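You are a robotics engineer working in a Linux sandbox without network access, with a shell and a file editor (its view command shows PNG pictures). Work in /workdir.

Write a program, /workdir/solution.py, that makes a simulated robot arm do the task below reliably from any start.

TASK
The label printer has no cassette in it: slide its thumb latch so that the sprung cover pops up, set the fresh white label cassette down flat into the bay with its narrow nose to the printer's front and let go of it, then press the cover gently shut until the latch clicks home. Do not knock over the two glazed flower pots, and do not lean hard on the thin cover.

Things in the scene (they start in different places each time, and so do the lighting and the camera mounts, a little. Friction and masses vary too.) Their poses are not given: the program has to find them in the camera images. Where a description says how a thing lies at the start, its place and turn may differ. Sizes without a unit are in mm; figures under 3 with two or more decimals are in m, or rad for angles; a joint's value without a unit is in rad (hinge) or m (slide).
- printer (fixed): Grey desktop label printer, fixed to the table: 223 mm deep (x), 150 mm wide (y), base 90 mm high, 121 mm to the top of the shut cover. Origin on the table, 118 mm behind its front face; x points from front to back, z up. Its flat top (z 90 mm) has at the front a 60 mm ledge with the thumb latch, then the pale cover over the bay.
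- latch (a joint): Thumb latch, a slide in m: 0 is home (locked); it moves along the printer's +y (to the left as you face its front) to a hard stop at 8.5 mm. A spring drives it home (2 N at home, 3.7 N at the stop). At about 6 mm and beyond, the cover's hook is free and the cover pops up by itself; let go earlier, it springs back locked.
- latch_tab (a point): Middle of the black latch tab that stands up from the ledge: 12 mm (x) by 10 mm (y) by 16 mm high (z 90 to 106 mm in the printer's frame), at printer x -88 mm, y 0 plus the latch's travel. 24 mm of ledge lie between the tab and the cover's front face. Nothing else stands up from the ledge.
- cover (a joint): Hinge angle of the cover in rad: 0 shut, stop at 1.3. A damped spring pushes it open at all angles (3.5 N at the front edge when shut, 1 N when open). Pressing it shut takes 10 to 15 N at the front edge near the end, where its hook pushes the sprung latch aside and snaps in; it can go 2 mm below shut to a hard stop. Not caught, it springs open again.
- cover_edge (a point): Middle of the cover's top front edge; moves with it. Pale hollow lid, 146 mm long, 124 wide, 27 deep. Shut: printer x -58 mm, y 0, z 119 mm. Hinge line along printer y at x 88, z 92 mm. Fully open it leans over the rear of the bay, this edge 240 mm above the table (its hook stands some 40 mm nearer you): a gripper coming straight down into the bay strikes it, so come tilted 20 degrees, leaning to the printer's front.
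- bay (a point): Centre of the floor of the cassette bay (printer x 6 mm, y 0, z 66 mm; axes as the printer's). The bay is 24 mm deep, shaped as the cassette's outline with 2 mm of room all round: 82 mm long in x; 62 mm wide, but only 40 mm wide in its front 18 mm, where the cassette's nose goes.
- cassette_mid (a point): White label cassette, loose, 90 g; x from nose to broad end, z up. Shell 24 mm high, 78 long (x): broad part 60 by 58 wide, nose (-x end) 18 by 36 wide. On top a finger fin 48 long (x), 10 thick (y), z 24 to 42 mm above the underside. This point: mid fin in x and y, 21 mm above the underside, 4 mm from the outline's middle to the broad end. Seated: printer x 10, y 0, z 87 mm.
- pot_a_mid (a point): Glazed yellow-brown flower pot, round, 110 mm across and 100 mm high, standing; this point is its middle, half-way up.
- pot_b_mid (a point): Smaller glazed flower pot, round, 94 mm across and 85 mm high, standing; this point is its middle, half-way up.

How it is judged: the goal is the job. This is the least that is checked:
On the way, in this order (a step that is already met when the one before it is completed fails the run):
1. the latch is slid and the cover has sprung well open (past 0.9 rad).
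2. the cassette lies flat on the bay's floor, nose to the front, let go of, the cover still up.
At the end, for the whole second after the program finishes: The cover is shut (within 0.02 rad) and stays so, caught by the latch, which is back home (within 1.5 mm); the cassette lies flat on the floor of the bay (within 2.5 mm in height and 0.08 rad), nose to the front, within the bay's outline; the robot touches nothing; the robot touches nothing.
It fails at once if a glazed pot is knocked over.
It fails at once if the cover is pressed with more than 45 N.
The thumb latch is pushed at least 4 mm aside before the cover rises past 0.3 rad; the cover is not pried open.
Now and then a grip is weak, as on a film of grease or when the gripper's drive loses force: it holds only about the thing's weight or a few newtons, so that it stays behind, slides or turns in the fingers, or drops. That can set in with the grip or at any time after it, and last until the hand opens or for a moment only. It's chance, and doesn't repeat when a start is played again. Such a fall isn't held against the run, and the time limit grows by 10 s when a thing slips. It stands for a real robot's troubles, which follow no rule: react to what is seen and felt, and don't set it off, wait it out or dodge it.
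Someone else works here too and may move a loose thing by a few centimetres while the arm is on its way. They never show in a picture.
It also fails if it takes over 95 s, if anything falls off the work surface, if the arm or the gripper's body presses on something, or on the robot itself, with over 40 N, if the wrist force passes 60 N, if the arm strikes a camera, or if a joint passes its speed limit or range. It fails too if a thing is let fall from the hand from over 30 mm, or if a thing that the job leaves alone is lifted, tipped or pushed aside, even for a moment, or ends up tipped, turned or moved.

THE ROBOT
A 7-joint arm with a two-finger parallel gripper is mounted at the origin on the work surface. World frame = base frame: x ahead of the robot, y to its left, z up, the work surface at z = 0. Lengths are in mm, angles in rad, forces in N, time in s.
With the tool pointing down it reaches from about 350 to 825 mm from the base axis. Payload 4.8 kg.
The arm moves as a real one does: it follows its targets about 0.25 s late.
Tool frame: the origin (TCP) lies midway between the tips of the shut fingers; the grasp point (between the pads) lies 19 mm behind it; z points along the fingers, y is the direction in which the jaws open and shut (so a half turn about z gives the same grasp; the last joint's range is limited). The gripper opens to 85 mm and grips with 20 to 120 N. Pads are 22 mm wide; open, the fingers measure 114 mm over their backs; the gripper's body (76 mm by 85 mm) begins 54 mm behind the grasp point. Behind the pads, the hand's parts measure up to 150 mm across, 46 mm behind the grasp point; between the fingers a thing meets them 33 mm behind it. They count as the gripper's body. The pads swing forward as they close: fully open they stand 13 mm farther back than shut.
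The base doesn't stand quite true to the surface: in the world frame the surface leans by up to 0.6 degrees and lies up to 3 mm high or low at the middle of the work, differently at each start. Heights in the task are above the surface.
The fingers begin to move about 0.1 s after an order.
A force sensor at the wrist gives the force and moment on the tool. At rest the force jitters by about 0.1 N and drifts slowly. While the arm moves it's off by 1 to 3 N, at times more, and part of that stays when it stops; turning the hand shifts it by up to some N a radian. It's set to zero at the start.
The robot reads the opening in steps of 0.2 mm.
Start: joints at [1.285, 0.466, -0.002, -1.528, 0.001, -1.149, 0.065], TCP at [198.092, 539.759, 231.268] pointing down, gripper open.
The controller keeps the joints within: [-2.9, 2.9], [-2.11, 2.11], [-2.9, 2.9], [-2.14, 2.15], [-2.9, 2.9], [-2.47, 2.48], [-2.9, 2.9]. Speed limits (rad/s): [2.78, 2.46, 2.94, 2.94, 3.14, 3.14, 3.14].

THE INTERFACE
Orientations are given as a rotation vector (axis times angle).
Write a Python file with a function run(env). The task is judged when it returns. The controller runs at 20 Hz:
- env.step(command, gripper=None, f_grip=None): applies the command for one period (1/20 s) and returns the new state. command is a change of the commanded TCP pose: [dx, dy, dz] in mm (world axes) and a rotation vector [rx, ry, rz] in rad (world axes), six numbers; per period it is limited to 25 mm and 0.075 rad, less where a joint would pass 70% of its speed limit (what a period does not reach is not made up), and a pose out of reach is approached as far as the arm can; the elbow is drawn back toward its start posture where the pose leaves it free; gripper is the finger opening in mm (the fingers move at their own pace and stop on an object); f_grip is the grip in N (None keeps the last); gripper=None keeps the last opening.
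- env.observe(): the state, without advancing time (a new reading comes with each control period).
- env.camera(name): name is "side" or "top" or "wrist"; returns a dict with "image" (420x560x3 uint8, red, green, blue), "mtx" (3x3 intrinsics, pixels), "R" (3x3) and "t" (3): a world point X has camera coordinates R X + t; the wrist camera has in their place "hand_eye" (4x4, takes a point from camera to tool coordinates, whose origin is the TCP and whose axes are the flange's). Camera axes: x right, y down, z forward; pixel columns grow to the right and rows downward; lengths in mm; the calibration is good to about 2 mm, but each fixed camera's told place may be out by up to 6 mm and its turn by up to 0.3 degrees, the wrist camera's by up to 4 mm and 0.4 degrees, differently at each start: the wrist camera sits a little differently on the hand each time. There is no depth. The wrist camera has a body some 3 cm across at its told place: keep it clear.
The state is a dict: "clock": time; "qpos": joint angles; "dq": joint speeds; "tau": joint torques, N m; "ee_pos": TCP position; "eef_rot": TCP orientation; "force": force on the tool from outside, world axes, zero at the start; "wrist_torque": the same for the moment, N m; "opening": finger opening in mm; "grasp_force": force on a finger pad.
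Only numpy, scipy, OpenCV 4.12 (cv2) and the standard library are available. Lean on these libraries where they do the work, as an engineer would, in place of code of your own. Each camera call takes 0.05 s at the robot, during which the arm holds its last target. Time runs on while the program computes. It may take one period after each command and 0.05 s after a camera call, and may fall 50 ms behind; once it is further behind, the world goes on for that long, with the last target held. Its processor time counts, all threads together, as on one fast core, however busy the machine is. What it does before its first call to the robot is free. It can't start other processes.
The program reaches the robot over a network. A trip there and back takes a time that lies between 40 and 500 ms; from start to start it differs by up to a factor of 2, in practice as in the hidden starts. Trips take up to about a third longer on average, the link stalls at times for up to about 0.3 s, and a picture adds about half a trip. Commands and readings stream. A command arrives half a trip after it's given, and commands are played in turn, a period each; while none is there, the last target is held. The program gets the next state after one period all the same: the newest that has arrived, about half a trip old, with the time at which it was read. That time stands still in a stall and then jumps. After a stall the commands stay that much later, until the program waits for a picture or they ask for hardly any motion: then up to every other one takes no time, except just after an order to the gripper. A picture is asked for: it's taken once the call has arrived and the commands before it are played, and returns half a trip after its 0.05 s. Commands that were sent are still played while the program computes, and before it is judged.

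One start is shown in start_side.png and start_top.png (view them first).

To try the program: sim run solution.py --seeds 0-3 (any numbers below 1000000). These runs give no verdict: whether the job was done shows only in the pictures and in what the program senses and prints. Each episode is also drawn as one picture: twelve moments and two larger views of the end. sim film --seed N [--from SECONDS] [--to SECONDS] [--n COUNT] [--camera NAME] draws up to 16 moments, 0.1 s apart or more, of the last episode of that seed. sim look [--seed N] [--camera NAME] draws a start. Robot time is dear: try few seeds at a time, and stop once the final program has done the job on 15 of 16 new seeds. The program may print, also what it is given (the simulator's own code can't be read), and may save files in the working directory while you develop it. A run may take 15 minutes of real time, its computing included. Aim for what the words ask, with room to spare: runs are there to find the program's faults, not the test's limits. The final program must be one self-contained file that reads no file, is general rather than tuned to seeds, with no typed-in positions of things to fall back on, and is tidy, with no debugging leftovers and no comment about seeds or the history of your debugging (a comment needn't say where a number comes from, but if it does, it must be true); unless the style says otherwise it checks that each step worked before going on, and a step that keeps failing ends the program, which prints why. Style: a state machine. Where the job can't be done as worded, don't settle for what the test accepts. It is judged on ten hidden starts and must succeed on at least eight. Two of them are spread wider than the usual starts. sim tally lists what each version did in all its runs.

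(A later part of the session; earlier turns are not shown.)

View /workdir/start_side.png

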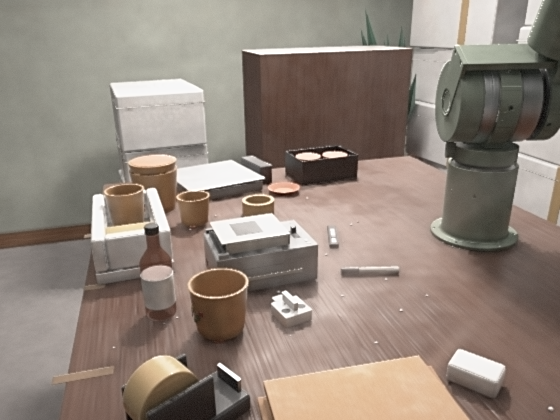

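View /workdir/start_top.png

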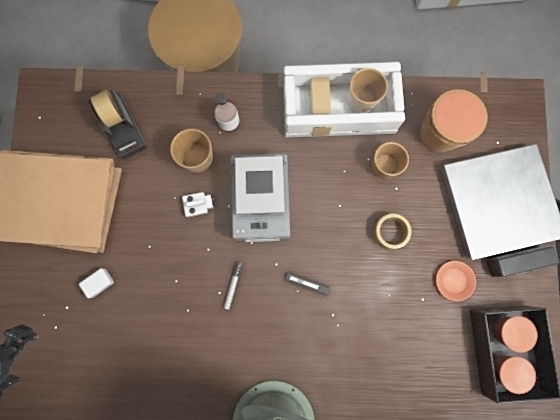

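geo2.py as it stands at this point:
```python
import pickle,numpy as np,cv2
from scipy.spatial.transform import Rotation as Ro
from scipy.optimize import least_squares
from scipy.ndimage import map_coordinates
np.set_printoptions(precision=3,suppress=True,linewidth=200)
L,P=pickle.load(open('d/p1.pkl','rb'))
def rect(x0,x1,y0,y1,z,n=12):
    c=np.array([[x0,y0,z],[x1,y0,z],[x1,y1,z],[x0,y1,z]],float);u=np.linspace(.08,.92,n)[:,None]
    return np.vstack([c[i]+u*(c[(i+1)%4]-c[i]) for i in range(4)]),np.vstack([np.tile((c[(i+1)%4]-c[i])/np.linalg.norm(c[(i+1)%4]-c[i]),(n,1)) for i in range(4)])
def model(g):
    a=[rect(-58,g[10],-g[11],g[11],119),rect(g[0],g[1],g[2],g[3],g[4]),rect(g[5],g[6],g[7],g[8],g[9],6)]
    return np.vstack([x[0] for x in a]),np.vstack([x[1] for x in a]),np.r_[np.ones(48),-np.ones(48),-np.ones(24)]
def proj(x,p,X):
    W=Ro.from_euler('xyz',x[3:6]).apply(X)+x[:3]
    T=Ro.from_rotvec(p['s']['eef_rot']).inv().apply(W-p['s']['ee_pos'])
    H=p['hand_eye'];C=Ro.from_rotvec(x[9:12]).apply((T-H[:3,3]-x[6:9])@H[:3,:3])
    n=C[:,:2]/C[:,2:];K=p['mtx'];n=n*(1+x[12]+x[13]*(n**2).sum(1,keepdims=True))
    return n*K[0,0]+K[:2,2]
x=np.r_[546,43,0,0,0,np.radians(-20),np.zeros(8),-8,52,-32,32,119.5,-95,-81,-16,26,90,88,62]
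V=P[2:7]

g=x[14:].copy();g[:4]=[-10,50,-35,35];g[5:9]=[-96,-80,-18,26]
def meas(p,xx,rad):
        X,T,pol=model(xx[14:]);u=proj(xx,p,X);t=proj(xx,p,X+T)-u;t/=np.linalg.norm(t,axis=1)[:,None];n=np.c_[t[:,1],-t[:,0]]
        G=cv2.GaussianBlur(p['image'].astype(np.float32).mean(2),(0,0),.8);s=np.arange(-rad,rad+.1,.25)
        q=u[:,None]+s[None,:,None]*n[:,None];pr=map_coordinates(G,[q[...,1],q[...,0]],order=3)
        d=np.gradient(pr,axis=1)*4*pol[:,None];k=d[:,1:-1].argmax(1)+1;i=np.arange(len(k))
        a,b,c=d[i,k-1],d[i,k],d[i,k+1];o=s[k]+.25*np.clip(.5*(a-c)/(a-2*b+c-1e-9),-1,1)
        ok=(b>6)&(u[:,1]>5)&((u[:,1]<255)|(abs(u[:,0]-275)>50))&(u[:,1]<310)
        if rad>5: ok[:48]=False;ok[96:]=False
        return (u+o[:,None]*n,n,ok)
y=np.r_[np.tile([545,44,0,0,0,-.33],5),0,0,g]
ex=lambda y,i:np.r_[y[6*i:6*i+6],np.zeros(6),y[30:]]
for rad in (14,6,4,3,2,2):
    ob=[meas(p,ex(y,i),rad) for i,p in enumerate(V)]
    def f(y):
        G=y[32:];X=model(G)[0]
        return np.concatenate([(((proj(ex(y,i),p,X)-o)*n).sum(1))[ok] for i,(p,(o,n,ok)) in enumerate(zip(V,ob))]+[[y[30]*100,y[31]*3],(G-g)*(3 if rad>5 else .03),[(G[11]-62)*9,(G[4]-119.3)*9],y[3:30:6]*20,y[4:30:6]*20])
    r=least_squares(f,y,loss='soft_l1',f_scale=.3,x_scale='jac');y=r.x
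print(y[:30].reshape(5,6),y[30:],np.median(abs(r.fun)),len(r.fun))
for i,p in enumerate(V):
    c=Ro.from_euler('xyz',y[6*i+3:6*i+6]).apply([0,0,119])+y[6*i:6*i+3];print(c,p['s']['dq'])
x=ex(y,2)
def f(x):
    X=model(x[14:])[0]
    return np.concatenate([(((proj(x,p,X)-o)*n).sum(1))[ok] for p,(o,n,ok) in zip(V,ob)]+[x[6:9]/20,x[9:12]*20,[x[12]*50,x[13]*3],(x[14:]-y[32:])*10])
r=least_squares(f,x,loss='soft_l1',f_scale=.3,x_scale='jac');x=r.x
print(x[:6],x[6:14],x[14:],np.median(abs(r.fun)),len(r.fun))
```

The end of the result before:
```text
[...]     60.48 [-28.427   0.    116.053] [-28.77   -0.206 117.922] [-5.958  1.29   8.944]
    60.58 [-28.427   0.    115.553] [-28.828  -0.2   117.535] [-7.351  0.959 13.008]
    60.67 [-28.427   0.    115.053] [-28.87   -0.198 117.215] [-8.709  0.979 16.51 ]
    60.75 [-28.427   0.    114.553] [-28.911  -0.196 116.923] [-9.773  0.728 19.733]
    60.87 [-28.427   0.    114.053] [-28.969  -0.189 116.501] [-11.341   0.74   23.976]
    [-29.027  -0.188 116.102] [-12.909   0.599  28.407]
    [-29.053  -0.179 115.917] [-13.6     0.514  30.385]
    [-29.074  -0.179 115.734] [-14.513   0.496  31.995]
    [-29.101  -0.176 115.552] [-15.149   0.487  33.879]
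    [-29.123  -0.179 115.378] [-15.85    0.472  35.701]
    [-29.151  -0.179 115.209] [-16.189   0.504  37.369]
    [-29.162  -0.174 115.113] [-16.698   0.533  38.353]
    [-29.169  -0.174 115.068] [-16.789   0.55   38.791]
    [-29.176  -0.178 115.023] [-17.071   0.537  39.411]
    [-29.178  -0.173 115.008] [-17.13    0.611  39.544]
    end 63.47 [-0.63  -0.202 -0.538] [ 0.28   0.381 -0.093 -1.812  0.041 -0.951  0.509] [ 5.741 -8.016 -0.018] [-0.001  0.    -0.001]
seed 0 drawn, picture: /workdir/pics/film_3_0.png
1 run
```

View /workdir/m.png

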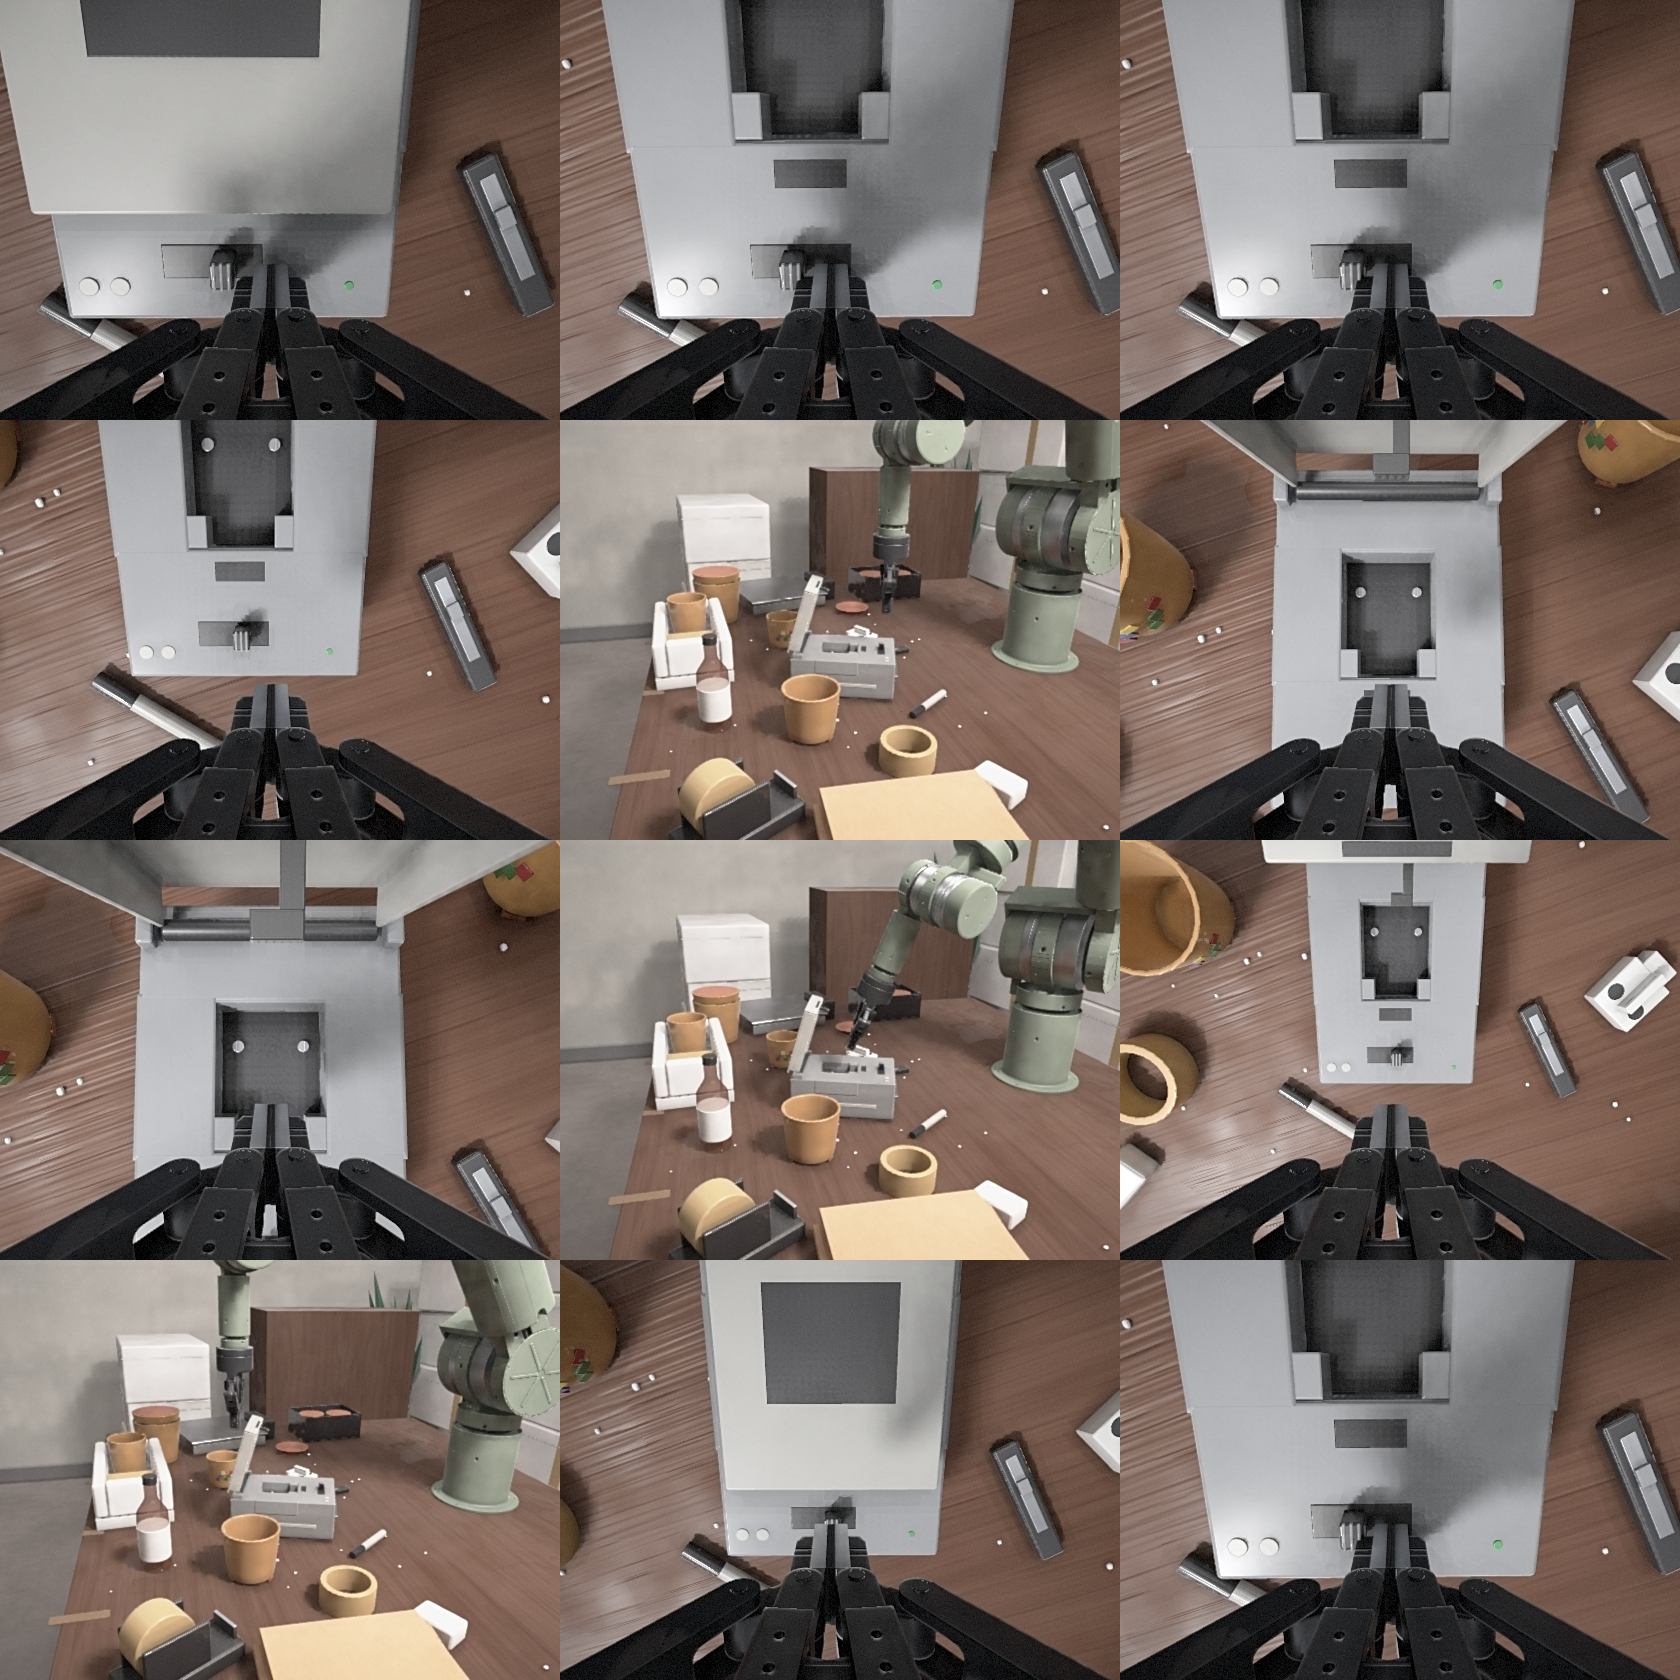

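```bash
cd /workdir; sed -e 's/p1.pkl/p2.pkl/' -e 's/V=P\[2:7\]/V=P[:11]+P[-1:]/' -e 's/,5),0,0,g\]/,12),0,0,g]/' -e 's/y\[30:\]/y[72:]/g; s/y\[32:\]/y[74:]/g; s/y\[30\]/y[72]/; s/y\[31\]/y[73]/; s/:30:6/:72:6/g; s/y\[:30\].reshape(5,6)/y[:72].reshape(12,6)/' -e 's/545,44,0,0,0,-.33/541,44,2,0,0,-.338/; s/\[-10,50,-35,35\]/[-7.7,52.4,-35.2,35.2]/' geo2.py > geo3.py; python3 geo3.py; cat looks.txt | wc -l
```

```text
[[537.945  43.576   0.991   0.004   0.003  -0.339]
 [538.382  43.839   1.031   0.005   0.002  -0.339]
 [540.225  40.691   1.406   0.003   0.008  -0.338]
 [539.957  40.641   1.468   0.003   0.009  -0.338]
 [540.88   46.187   1.94   -0.001   0.     -0.339]
 [540.936  46.137   2.017  -0.001   0.001  -0.339]
 [539.215  45.124   0.919   0.007   0.004  -0.336]
 [538.887  44.839   0.856   0.006   0.005  -0.336]
 [538.337  43.729   1.783   0.003   0.006  -0.338]
 [538.46   43.948   1.76    0.005   0.006  -0.339]
 [538.6    43.756   2.391   0.005   0.004  -0.34 ]
 [538.567  43.556   1.711   0.004   0.001  -0.338]] [  0.002   0.001  -7.804  52.433 -35.298  35.064 119.841 -96.459 -80.096 -16.215  27.997  90.964  90.069  61.999] 0.08440754855133936 1185
[538.183  43.038 119.989] [-0.039 -0.022  0.055 -0.018 -0.028  0.003  0.019]
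[538.383  43.148 120.029] [-0.023 -0.01   0.031 -0.009 -0.013  0.002  0.01 ]
[541.055  40.01  120.401] [ 0.018  0.007 -0.023  0.009  0.01   0.    -0.007]
[540.879  39.967 120.463] [ 0.01   0.004 -0.014  0.004  0.006  0.001 -0.005]
[540.947  46.238 120.94 ] [-0.033 -0.017  0.047 -0.015 -0.026  0.004  0.019]
[541.043  46.254 121.017] [-0.022 -0.01   0.032 -0.009 -0.017  0.002  0.013]
[539.319  44.153 119.915] [ 0.018  0.007 -0.021  0.011  0.02  -0.    -0.015]
[539.261  44.004 119.852] [ 0.014  0.008 -0.013  0.005  0.014  0.001 -0.01 ]
[538.867  43.132 120.78 ] [ 0.    -0.     0.002 -0.001  0.    -0.    -0.   ]
[538.881  43.123 120.757] [-0.001 -0.     0.002  0.     0.    -0.     0.017]
[538.838  42.992 121.389] [ 0.    -0.    -0.011 -0.     0.     0.001 -0.001]
[538.562  43.093 120.71 ] [ 0.003 -0.    -0.002  0.     0.     0.001 -0.   ]
[541.927  44.6     2.357   0.009   0.003  -0.323] [ 2.783 -0.699  1.358  0.001 -0.001  0.015 -0.007 -0.002] [ -7.829  52.355 -35.222  35.067 119.872 -96.466 -80.104 -16.269  27.983  90.977  90.07   61.968] 0.2840627188757377 1165
24
```

```bash
cd /workdir; python3 -c "
import pickle,cv2,numpy as np,glob
D=pickle.load(open(glob.glob('d/p0*')[0],'rb'));w=D['wrist']['image'][...,::-1]
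L,P=pickle.load(open('d/p1.pkl','rb'))
z=lambda im,x,y,k=6,s=130:cv2.resize(im[y:y+s,x:x+s],None,fx=k,fy=k,interpolation=cv2.INTER_CUBIC)
a=np.hstack([z(w,70,260),z(w,350,260)])
b=np.hstack([z(P[10]['image'][...,::-1],192,210,5,156),z(P[2]['image'][...,::-1],205,240)])
cv2.imwrite('m.png',np.vstack([a,b]))
I=[cv2.imread(f'pics/look_{i}.png')[60:340,70:490] for i in range(11,35)]
cv2.imwrite('m2.png',np.vstack([np.hstack(I[i:i+4]) for i in range(0,24,4)]))
"
```

View /workdir/m.png

View /workdir/m2.png

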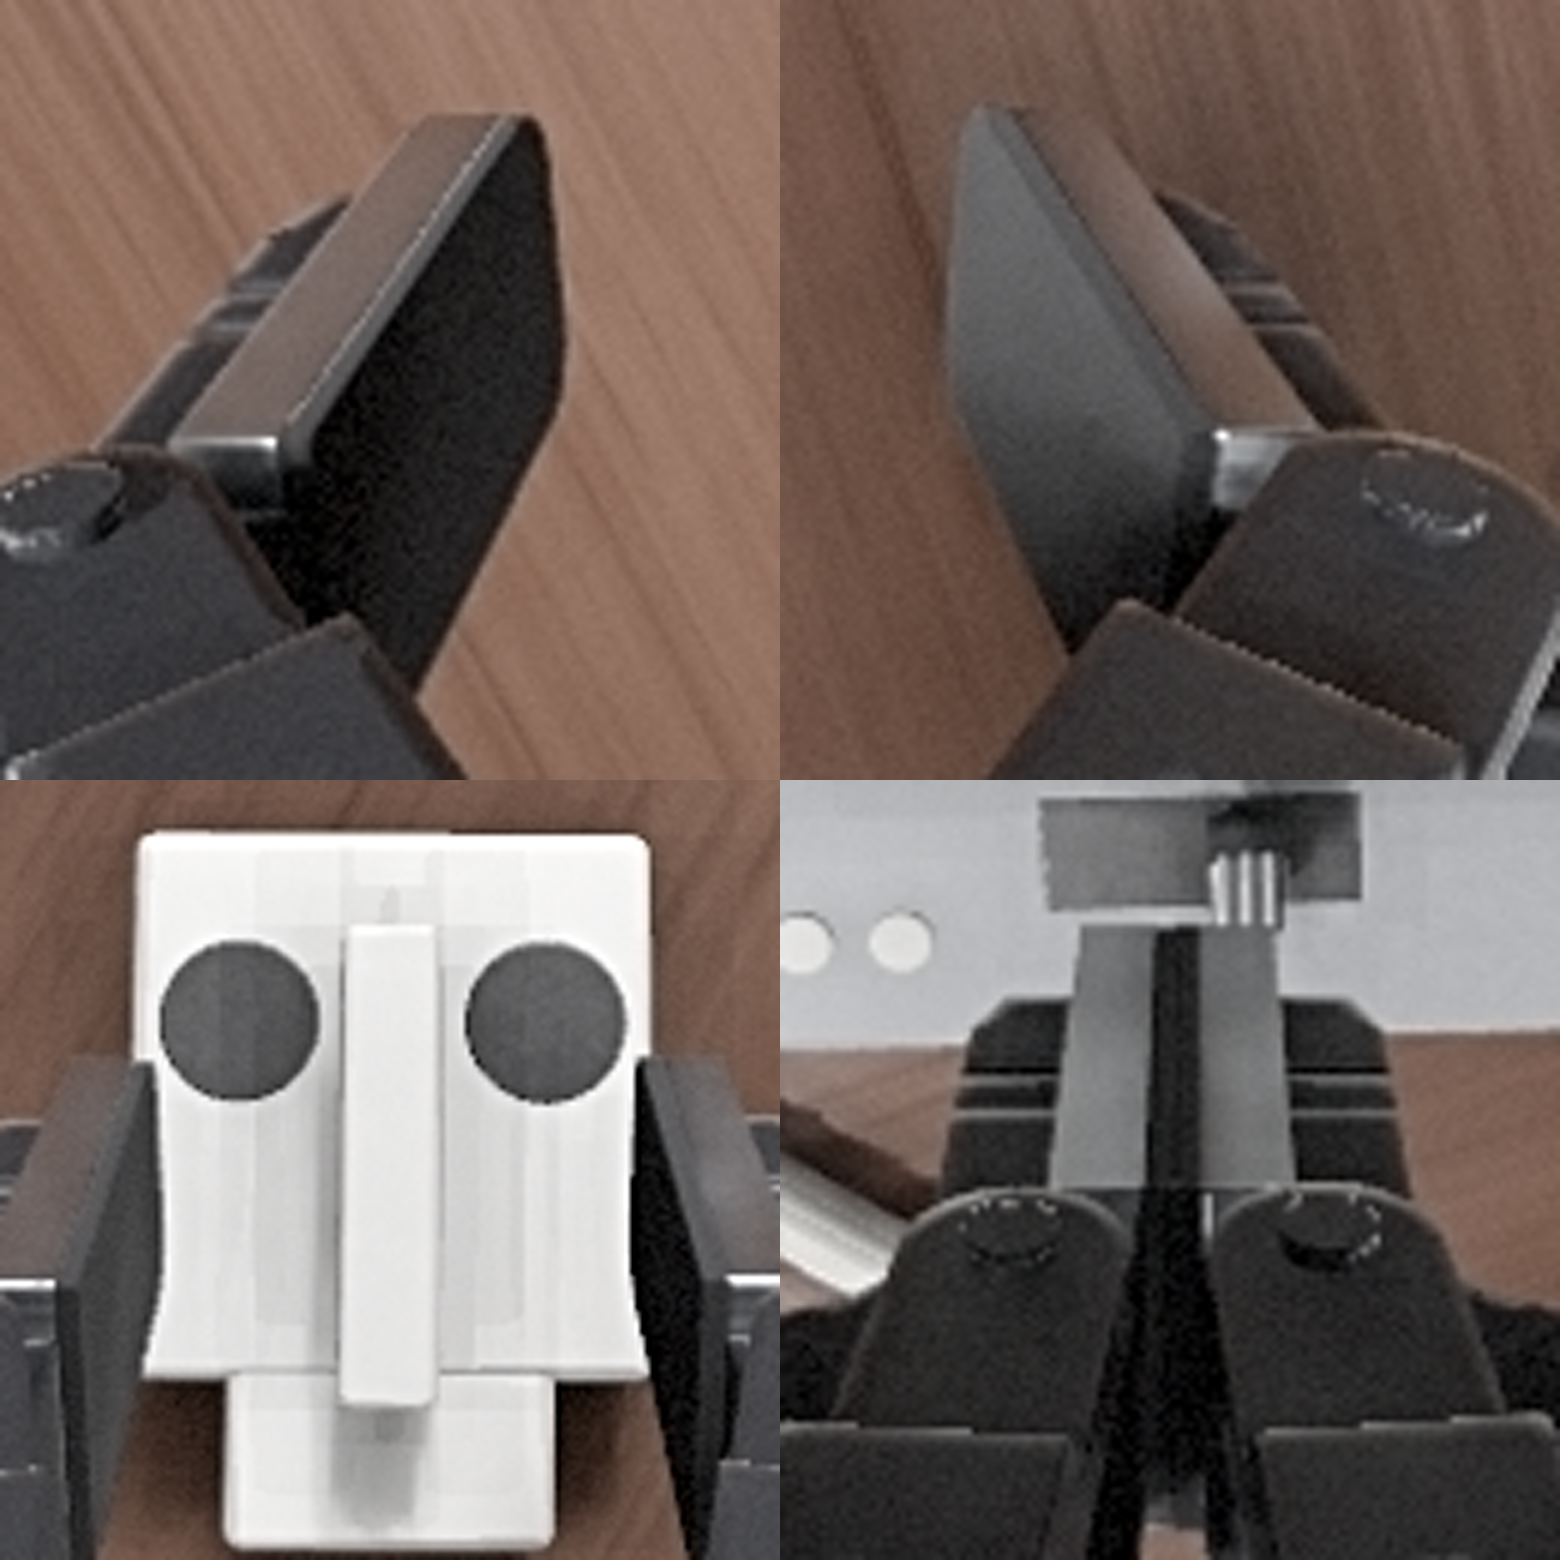

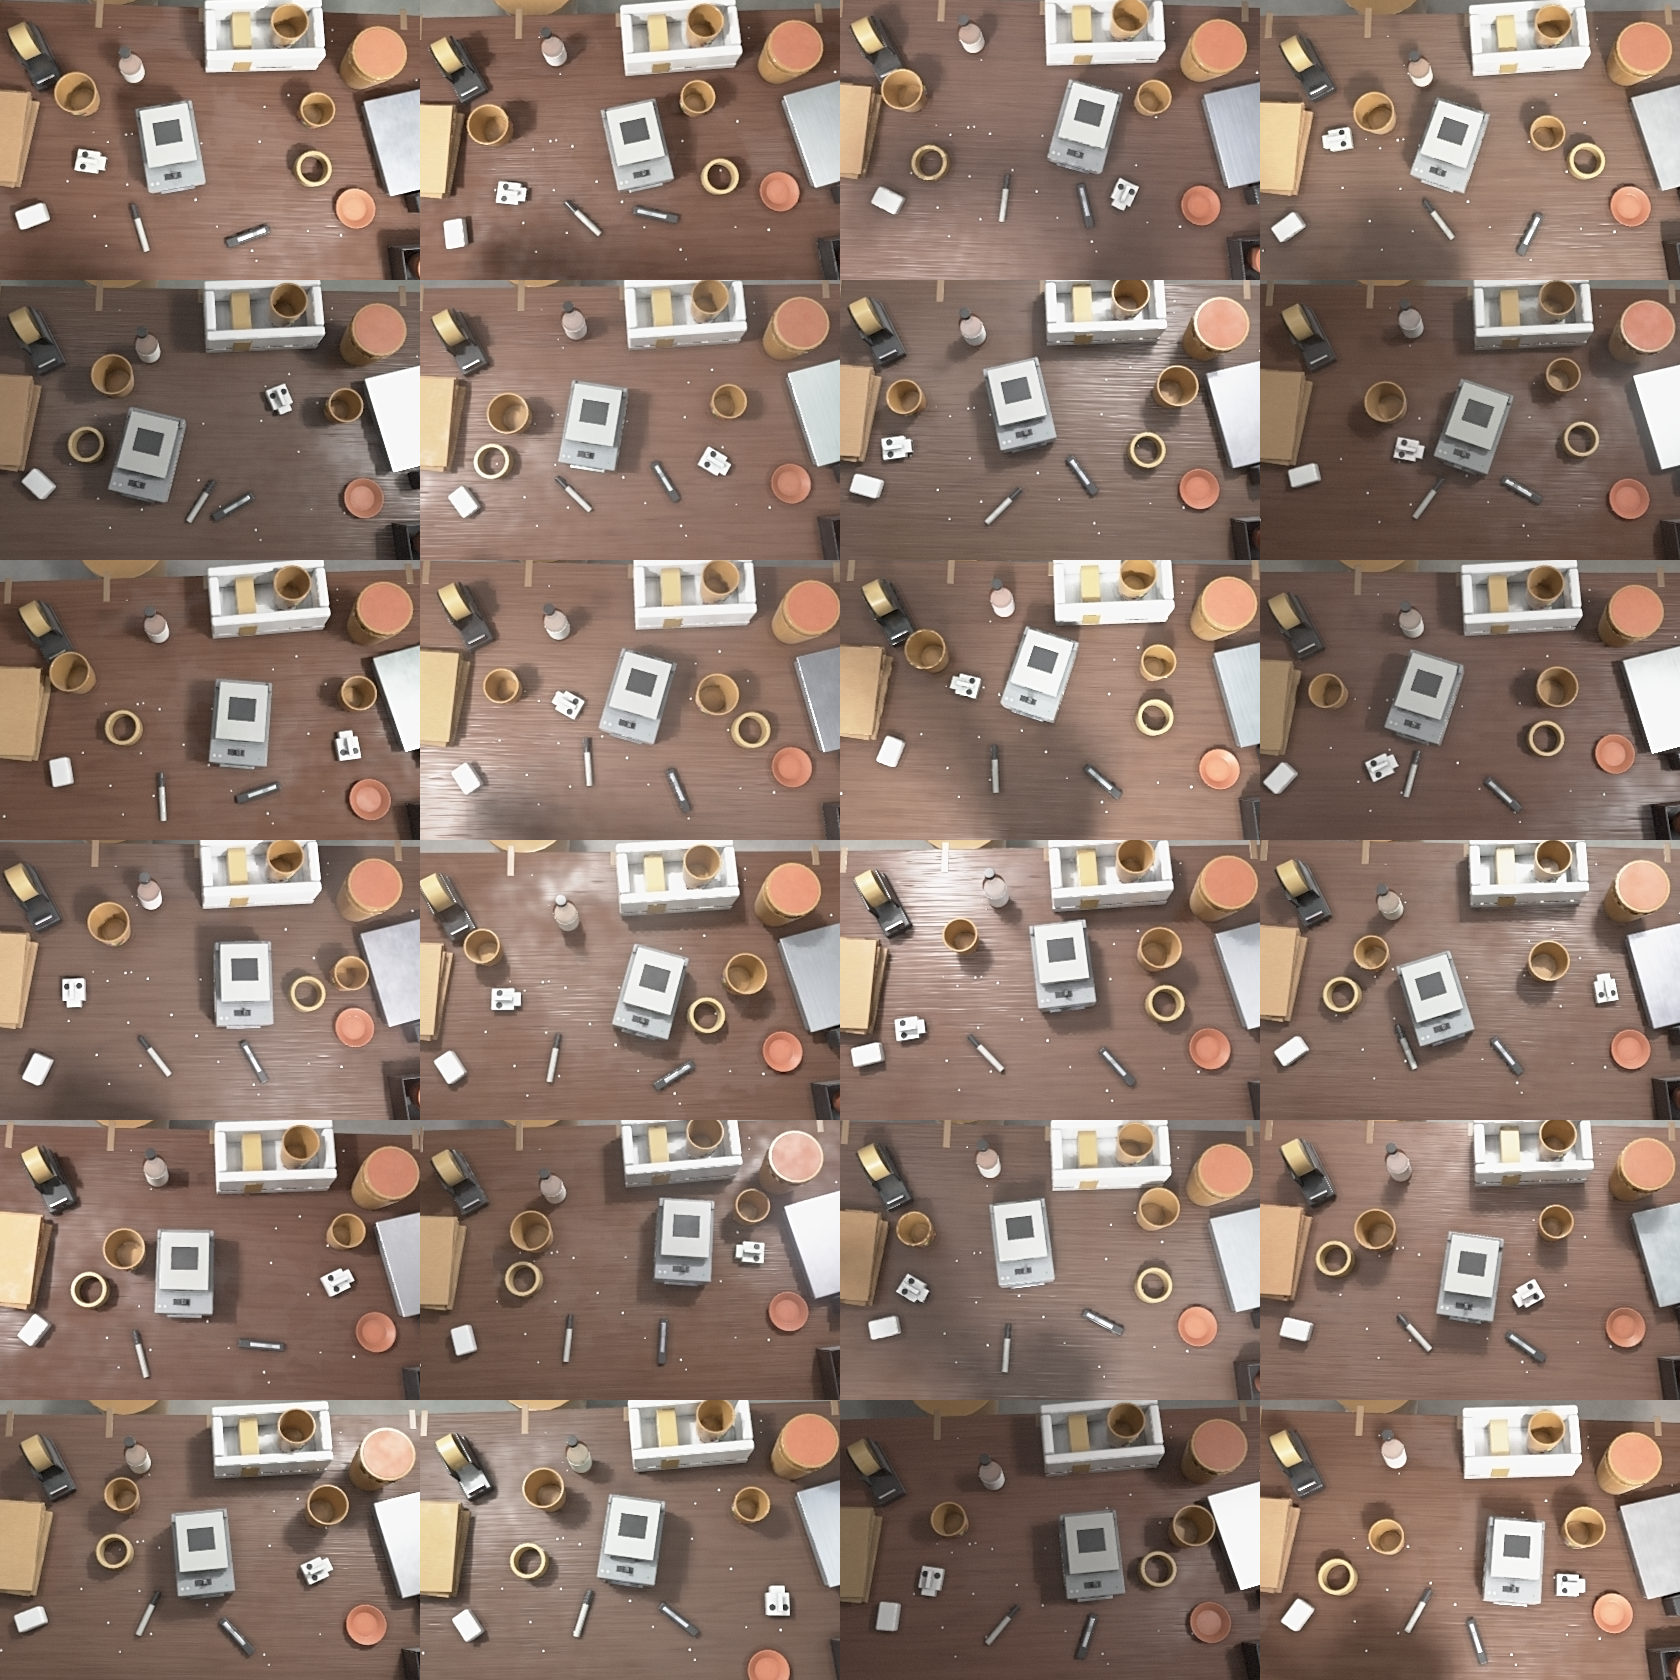

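```bash
cd /workdir; cat dev.txt > p3.py; cat >> p3.py <<'E'
def run(env):
    a=A(env)
    az=1.2; pol=lambda r,z:[r*np.cos(az),r*np.sin(az),z]
    for r,z in [(560,96),(520,96),(490,96),(465,96),(490,155),(450,155),(560,45),(520,45)]:
        a.move(pol(r,z),ori(az,.35),v=120,g=60); a.wait(.8); 
        w=np.array(pol(r,z))-365.6*a.R.apply([0,0,1]); print(r,z,round(np.hypot(np.hypot(*w[:2]),w[2]-347)),a.s['ee_pos']-a.p,a.s['qpos'],(Ro.from_rotvec(a.s['eef_rot'])*a.R.inv()).as_rotvec())
    a.move(pol(570,250),ori(az,0))
    yaw=-.338; o=np.array([541.6,43.1,2.]); Z=Ro.from_euler('z',yaw)
    P=lambda x,y,z:o+Z.apply([x,y,z])
    a.move(P(5,0,175),ori(yaw,.35),v=350);a.wait(1.2);a.pic('pad60');print(a.s['opening'])
    a.wait(.8,g=70);a.pic('pad70');print(a.s['opening']);a.wait(.8,g=60);a.pic('pad60');print(a.s['opening'])
    a.move(P(5,0,150));a.wait(1.2,g=85);a.pic('pad85');print(a.s['opening'])
    a.save('d/p3.pkl')
E
sim run p3.py --seeds 0; python3 -c "
import pickle,cv2,numpy as np
L,P=pickle.load(open('d/p3.pkl','rb'))
I=[cv2.resize(p['image'][...,::-1],None,fx=1.5,fy=1.5,interpolation=cv2.INTER_CUBIC) for p in P]
cv2.imwrite('m.png',np.vstack([np.hstack(I[i:i+2]) for i in (0,2)]))"
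```

View /workdir/m.png

```text
seed 0: ran (28.15 s)
  peaks (forces smoothed over 0.04 s; joint_speed as a share of its limit): {'wrist_N': 1.06, 'joint_speed': 0.34}
  printed:
    560 96 444 [-0.226 -0.885 -0.296] [ 1.389  0.482 -0.129 -2.031  0.108 -0.283 -0.013] [ 0. -0. -0.]
    520 96 405 [0.134 0.407 0.759] [ 1.445  0.442 -0.184 -2.109  0.19  -0.249 -0.084] [ 0.003 -0.001 -0.   ]
    490 96 376 [0.669 0.828 0.474] [ 1.537  0.438 -0.29  -2.135  0.37  -0.246 -0.249] [ 0.004 -0.002 -0.   ]
    465 96 352 [ 0.092 -0.018  0.062] [ 1.643  0.454 -0.423 -2.14   0.59  -0.272 -0.454] [ 0.002 -0.    -0.   ]
    490 155 395 [ 0.011 -0.073 -0.065] [ 1.776  0.425 -0.577 -2.018  0.475 -0.447 -0.318] [ 0.001 -0.    -0.   ]
    450 155 358 [ 0.169  0.008 -0.004] [ 1.868  0.379 -0.645 -2.102  0.485 -0.418 -0.316] [ 0.001 -0.001 -0.   ]
    560 45 437 [0.568 2.084 0.043] [ 1.487  0.649 -0.286 -1.941  0.587 -0.256 -0.459] [ 0.003 -0.001  0.001]
    520 45 397 [ 0.027 -0.095 -0.269] [ 1.473  0.587 -0.252 -2.057  0.598 -0.193 -0.483] [ 0.001 -0.001  0.   ]
    pad60 22.15 [0.069 0.019 0.021] [ 0.695  0.498 -0.533 -1.881  0.103 -0.527  0.51 ] [ 5.581 -8.022  2.42 ] [-0.    -0.001 -0.   ]
    59.91100000000001
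    pad70 23.38 [-0.037 -0.008 -0.071] [ 0.672  0.482 -0.5   -1.894  0.062 -0.523  0.544] [ 5.594 -8.166  2.445] [-0.001 -0.001  0.   ]
    70.047
    pad60 24.66 [-0.021  0.003 -0.109] [ 0.656  0.47  -0.476 -1.903  0.031 -0.52   0.569] [ 5.576 -8.12   2.407] [-0.001 -0.001  0.   ]
    59.91100000000001
    pad85 26.75 [-0.014  0.077  0.034] [ 0.623  0.498 -0.437 -1.936  0.017 -0.454  0.588] [ 5.427 -8.625  2.412] [-0.    -0.001 -0.   ]
    85.07000000000001
seed 0 drawn, picture: /workdir/pics/film_4_0.png
1 run
```

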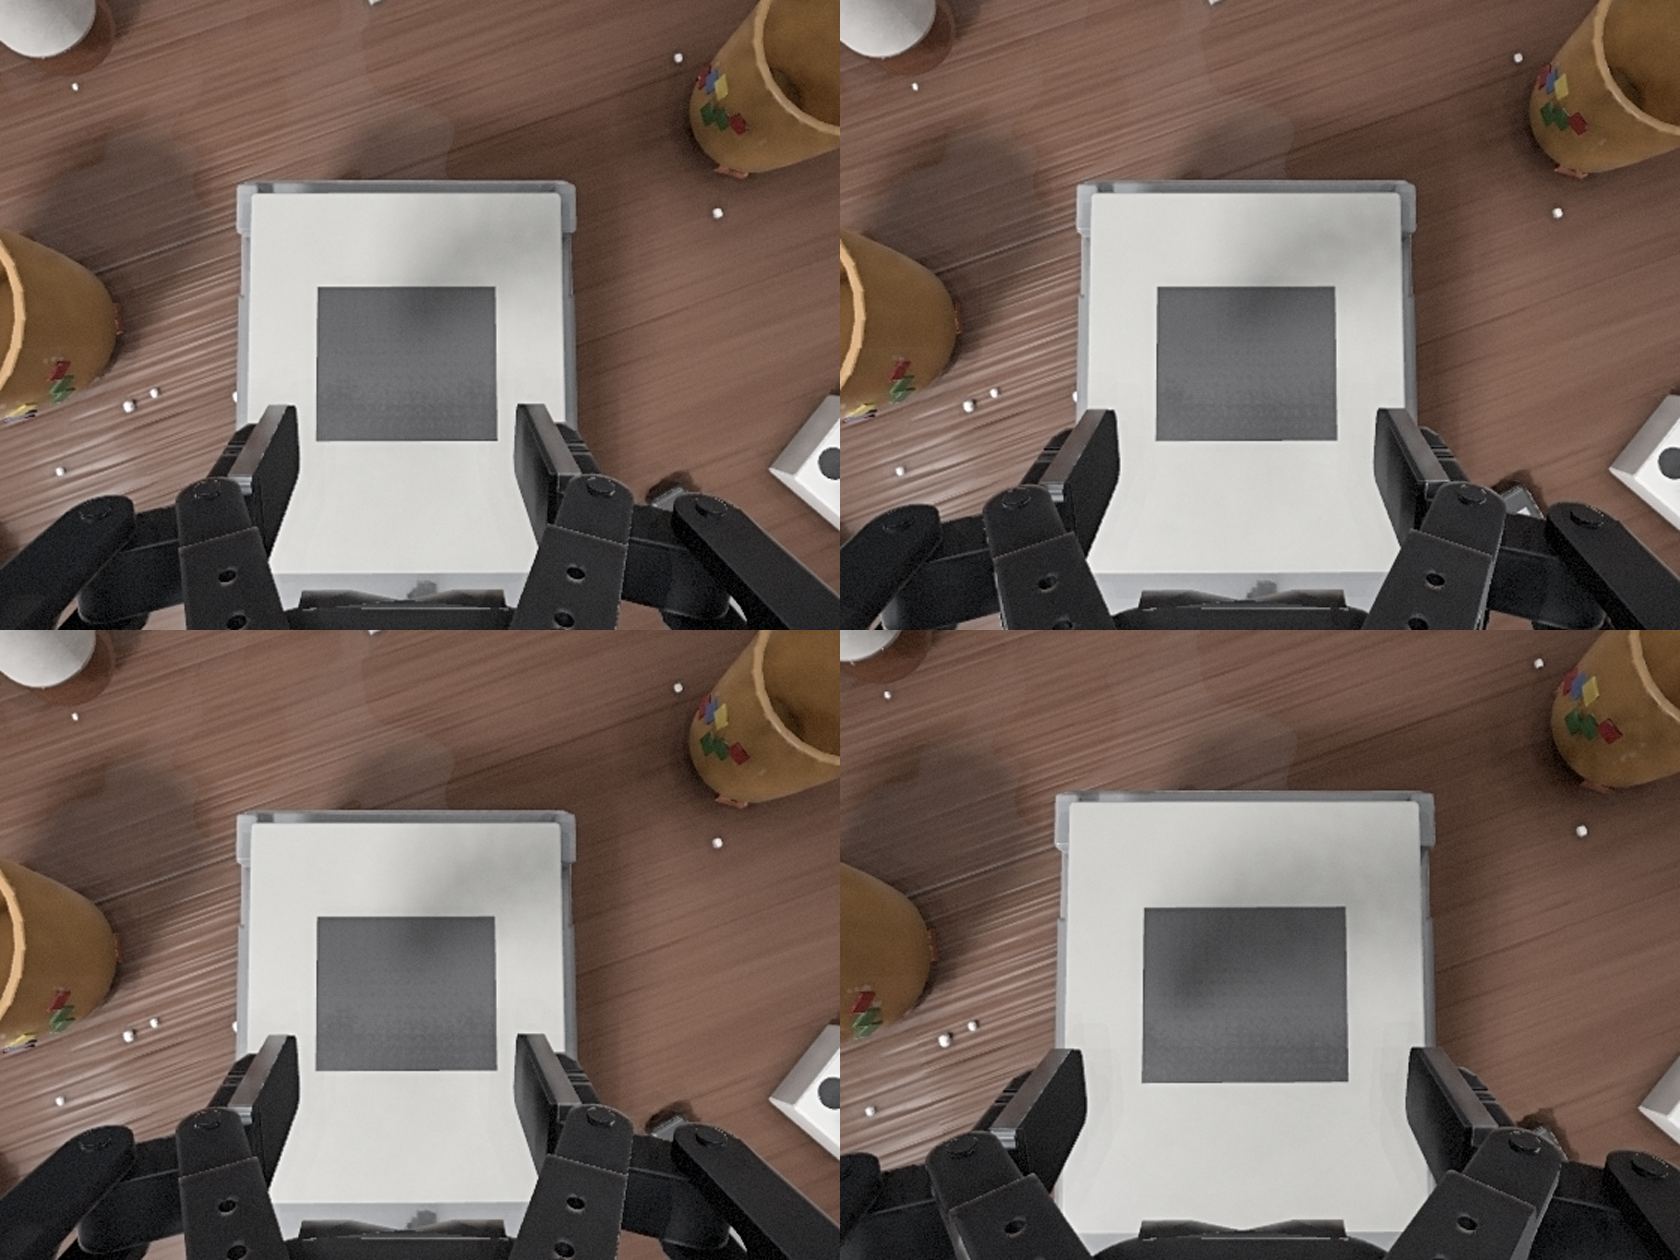

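```bash
cd /workdir; cat > tr.py <<'E'
import pickle,numpy as np,cv2,sys
L,P=pickle.load(open('d/p2.pkl','rb'))
t=np.array([l['clock'] for l in L]);E=np.array([l['ee_pos']-l['cp'] for l in L]);mv=np.r_[0,np.linalg.norm(np.diff([np.r_[l['cp'],l['cr']*100] for l in L],axis=0),axis=1)]>0
im=np.full((1200,1600,3),255,np.uint8)
for r in range(4):
    y0=150+300*r
    for k in range(-5,6): cv2.line(im,(0,y0+25*k),(1600,y0+25*k),(200,200,200) if k else (0,0,0))
    for k in range(16): cv2.line(im,(k*100,y0-125),(k*100,y0+125),(200,200,200))
    m=(t>=16*r)&(t<16*r+16)
    for a in t[m&mv]: cv2.circle(im,(int((a-16*r)*100),y0+135),3,(0,0,0),-1)
    for j,c in enumerate([(0,0,255),(0,160,0),(255,0,0)]): cv2.polylines(im,[np.c_[(t[m]-16*r)*100,y0-25*np.clip(E[m,j],-5,5)].astype(np.int32)],False,c,2)
cv2.imwrite('m.png',im)
E
python3 tr.py
```

View /workdir/m.png

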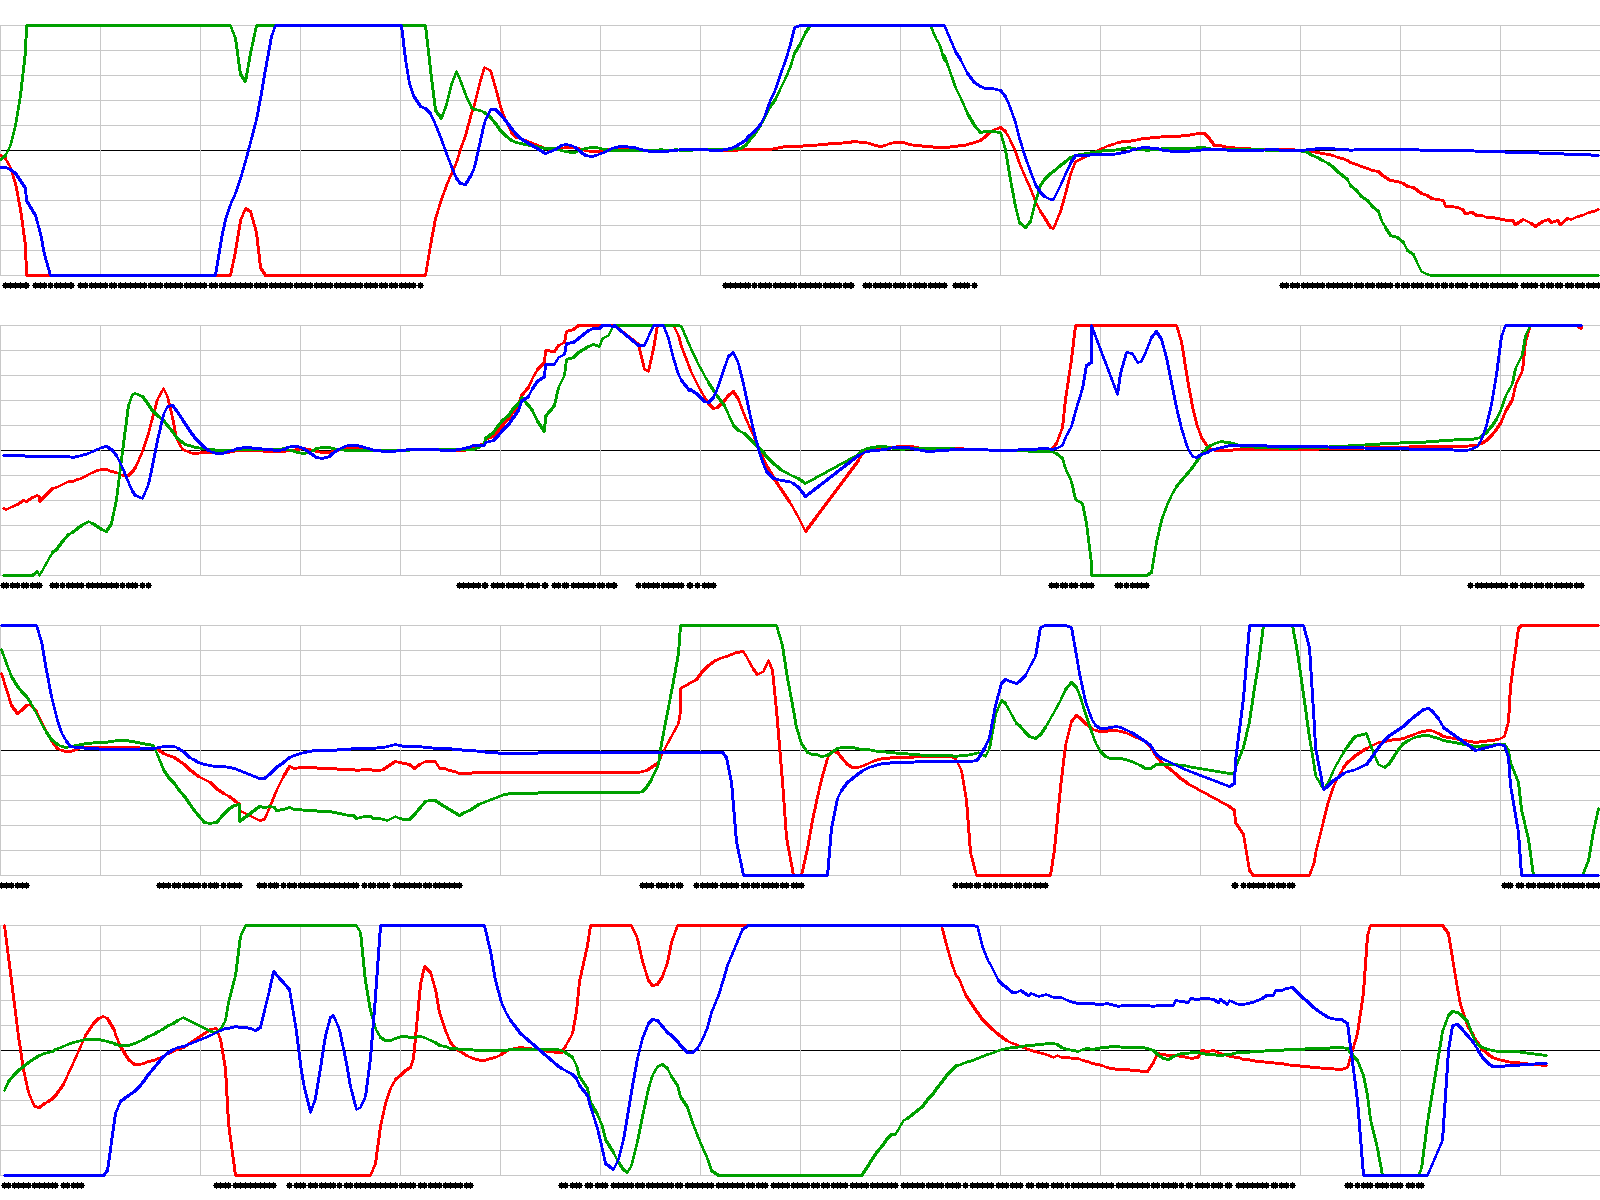

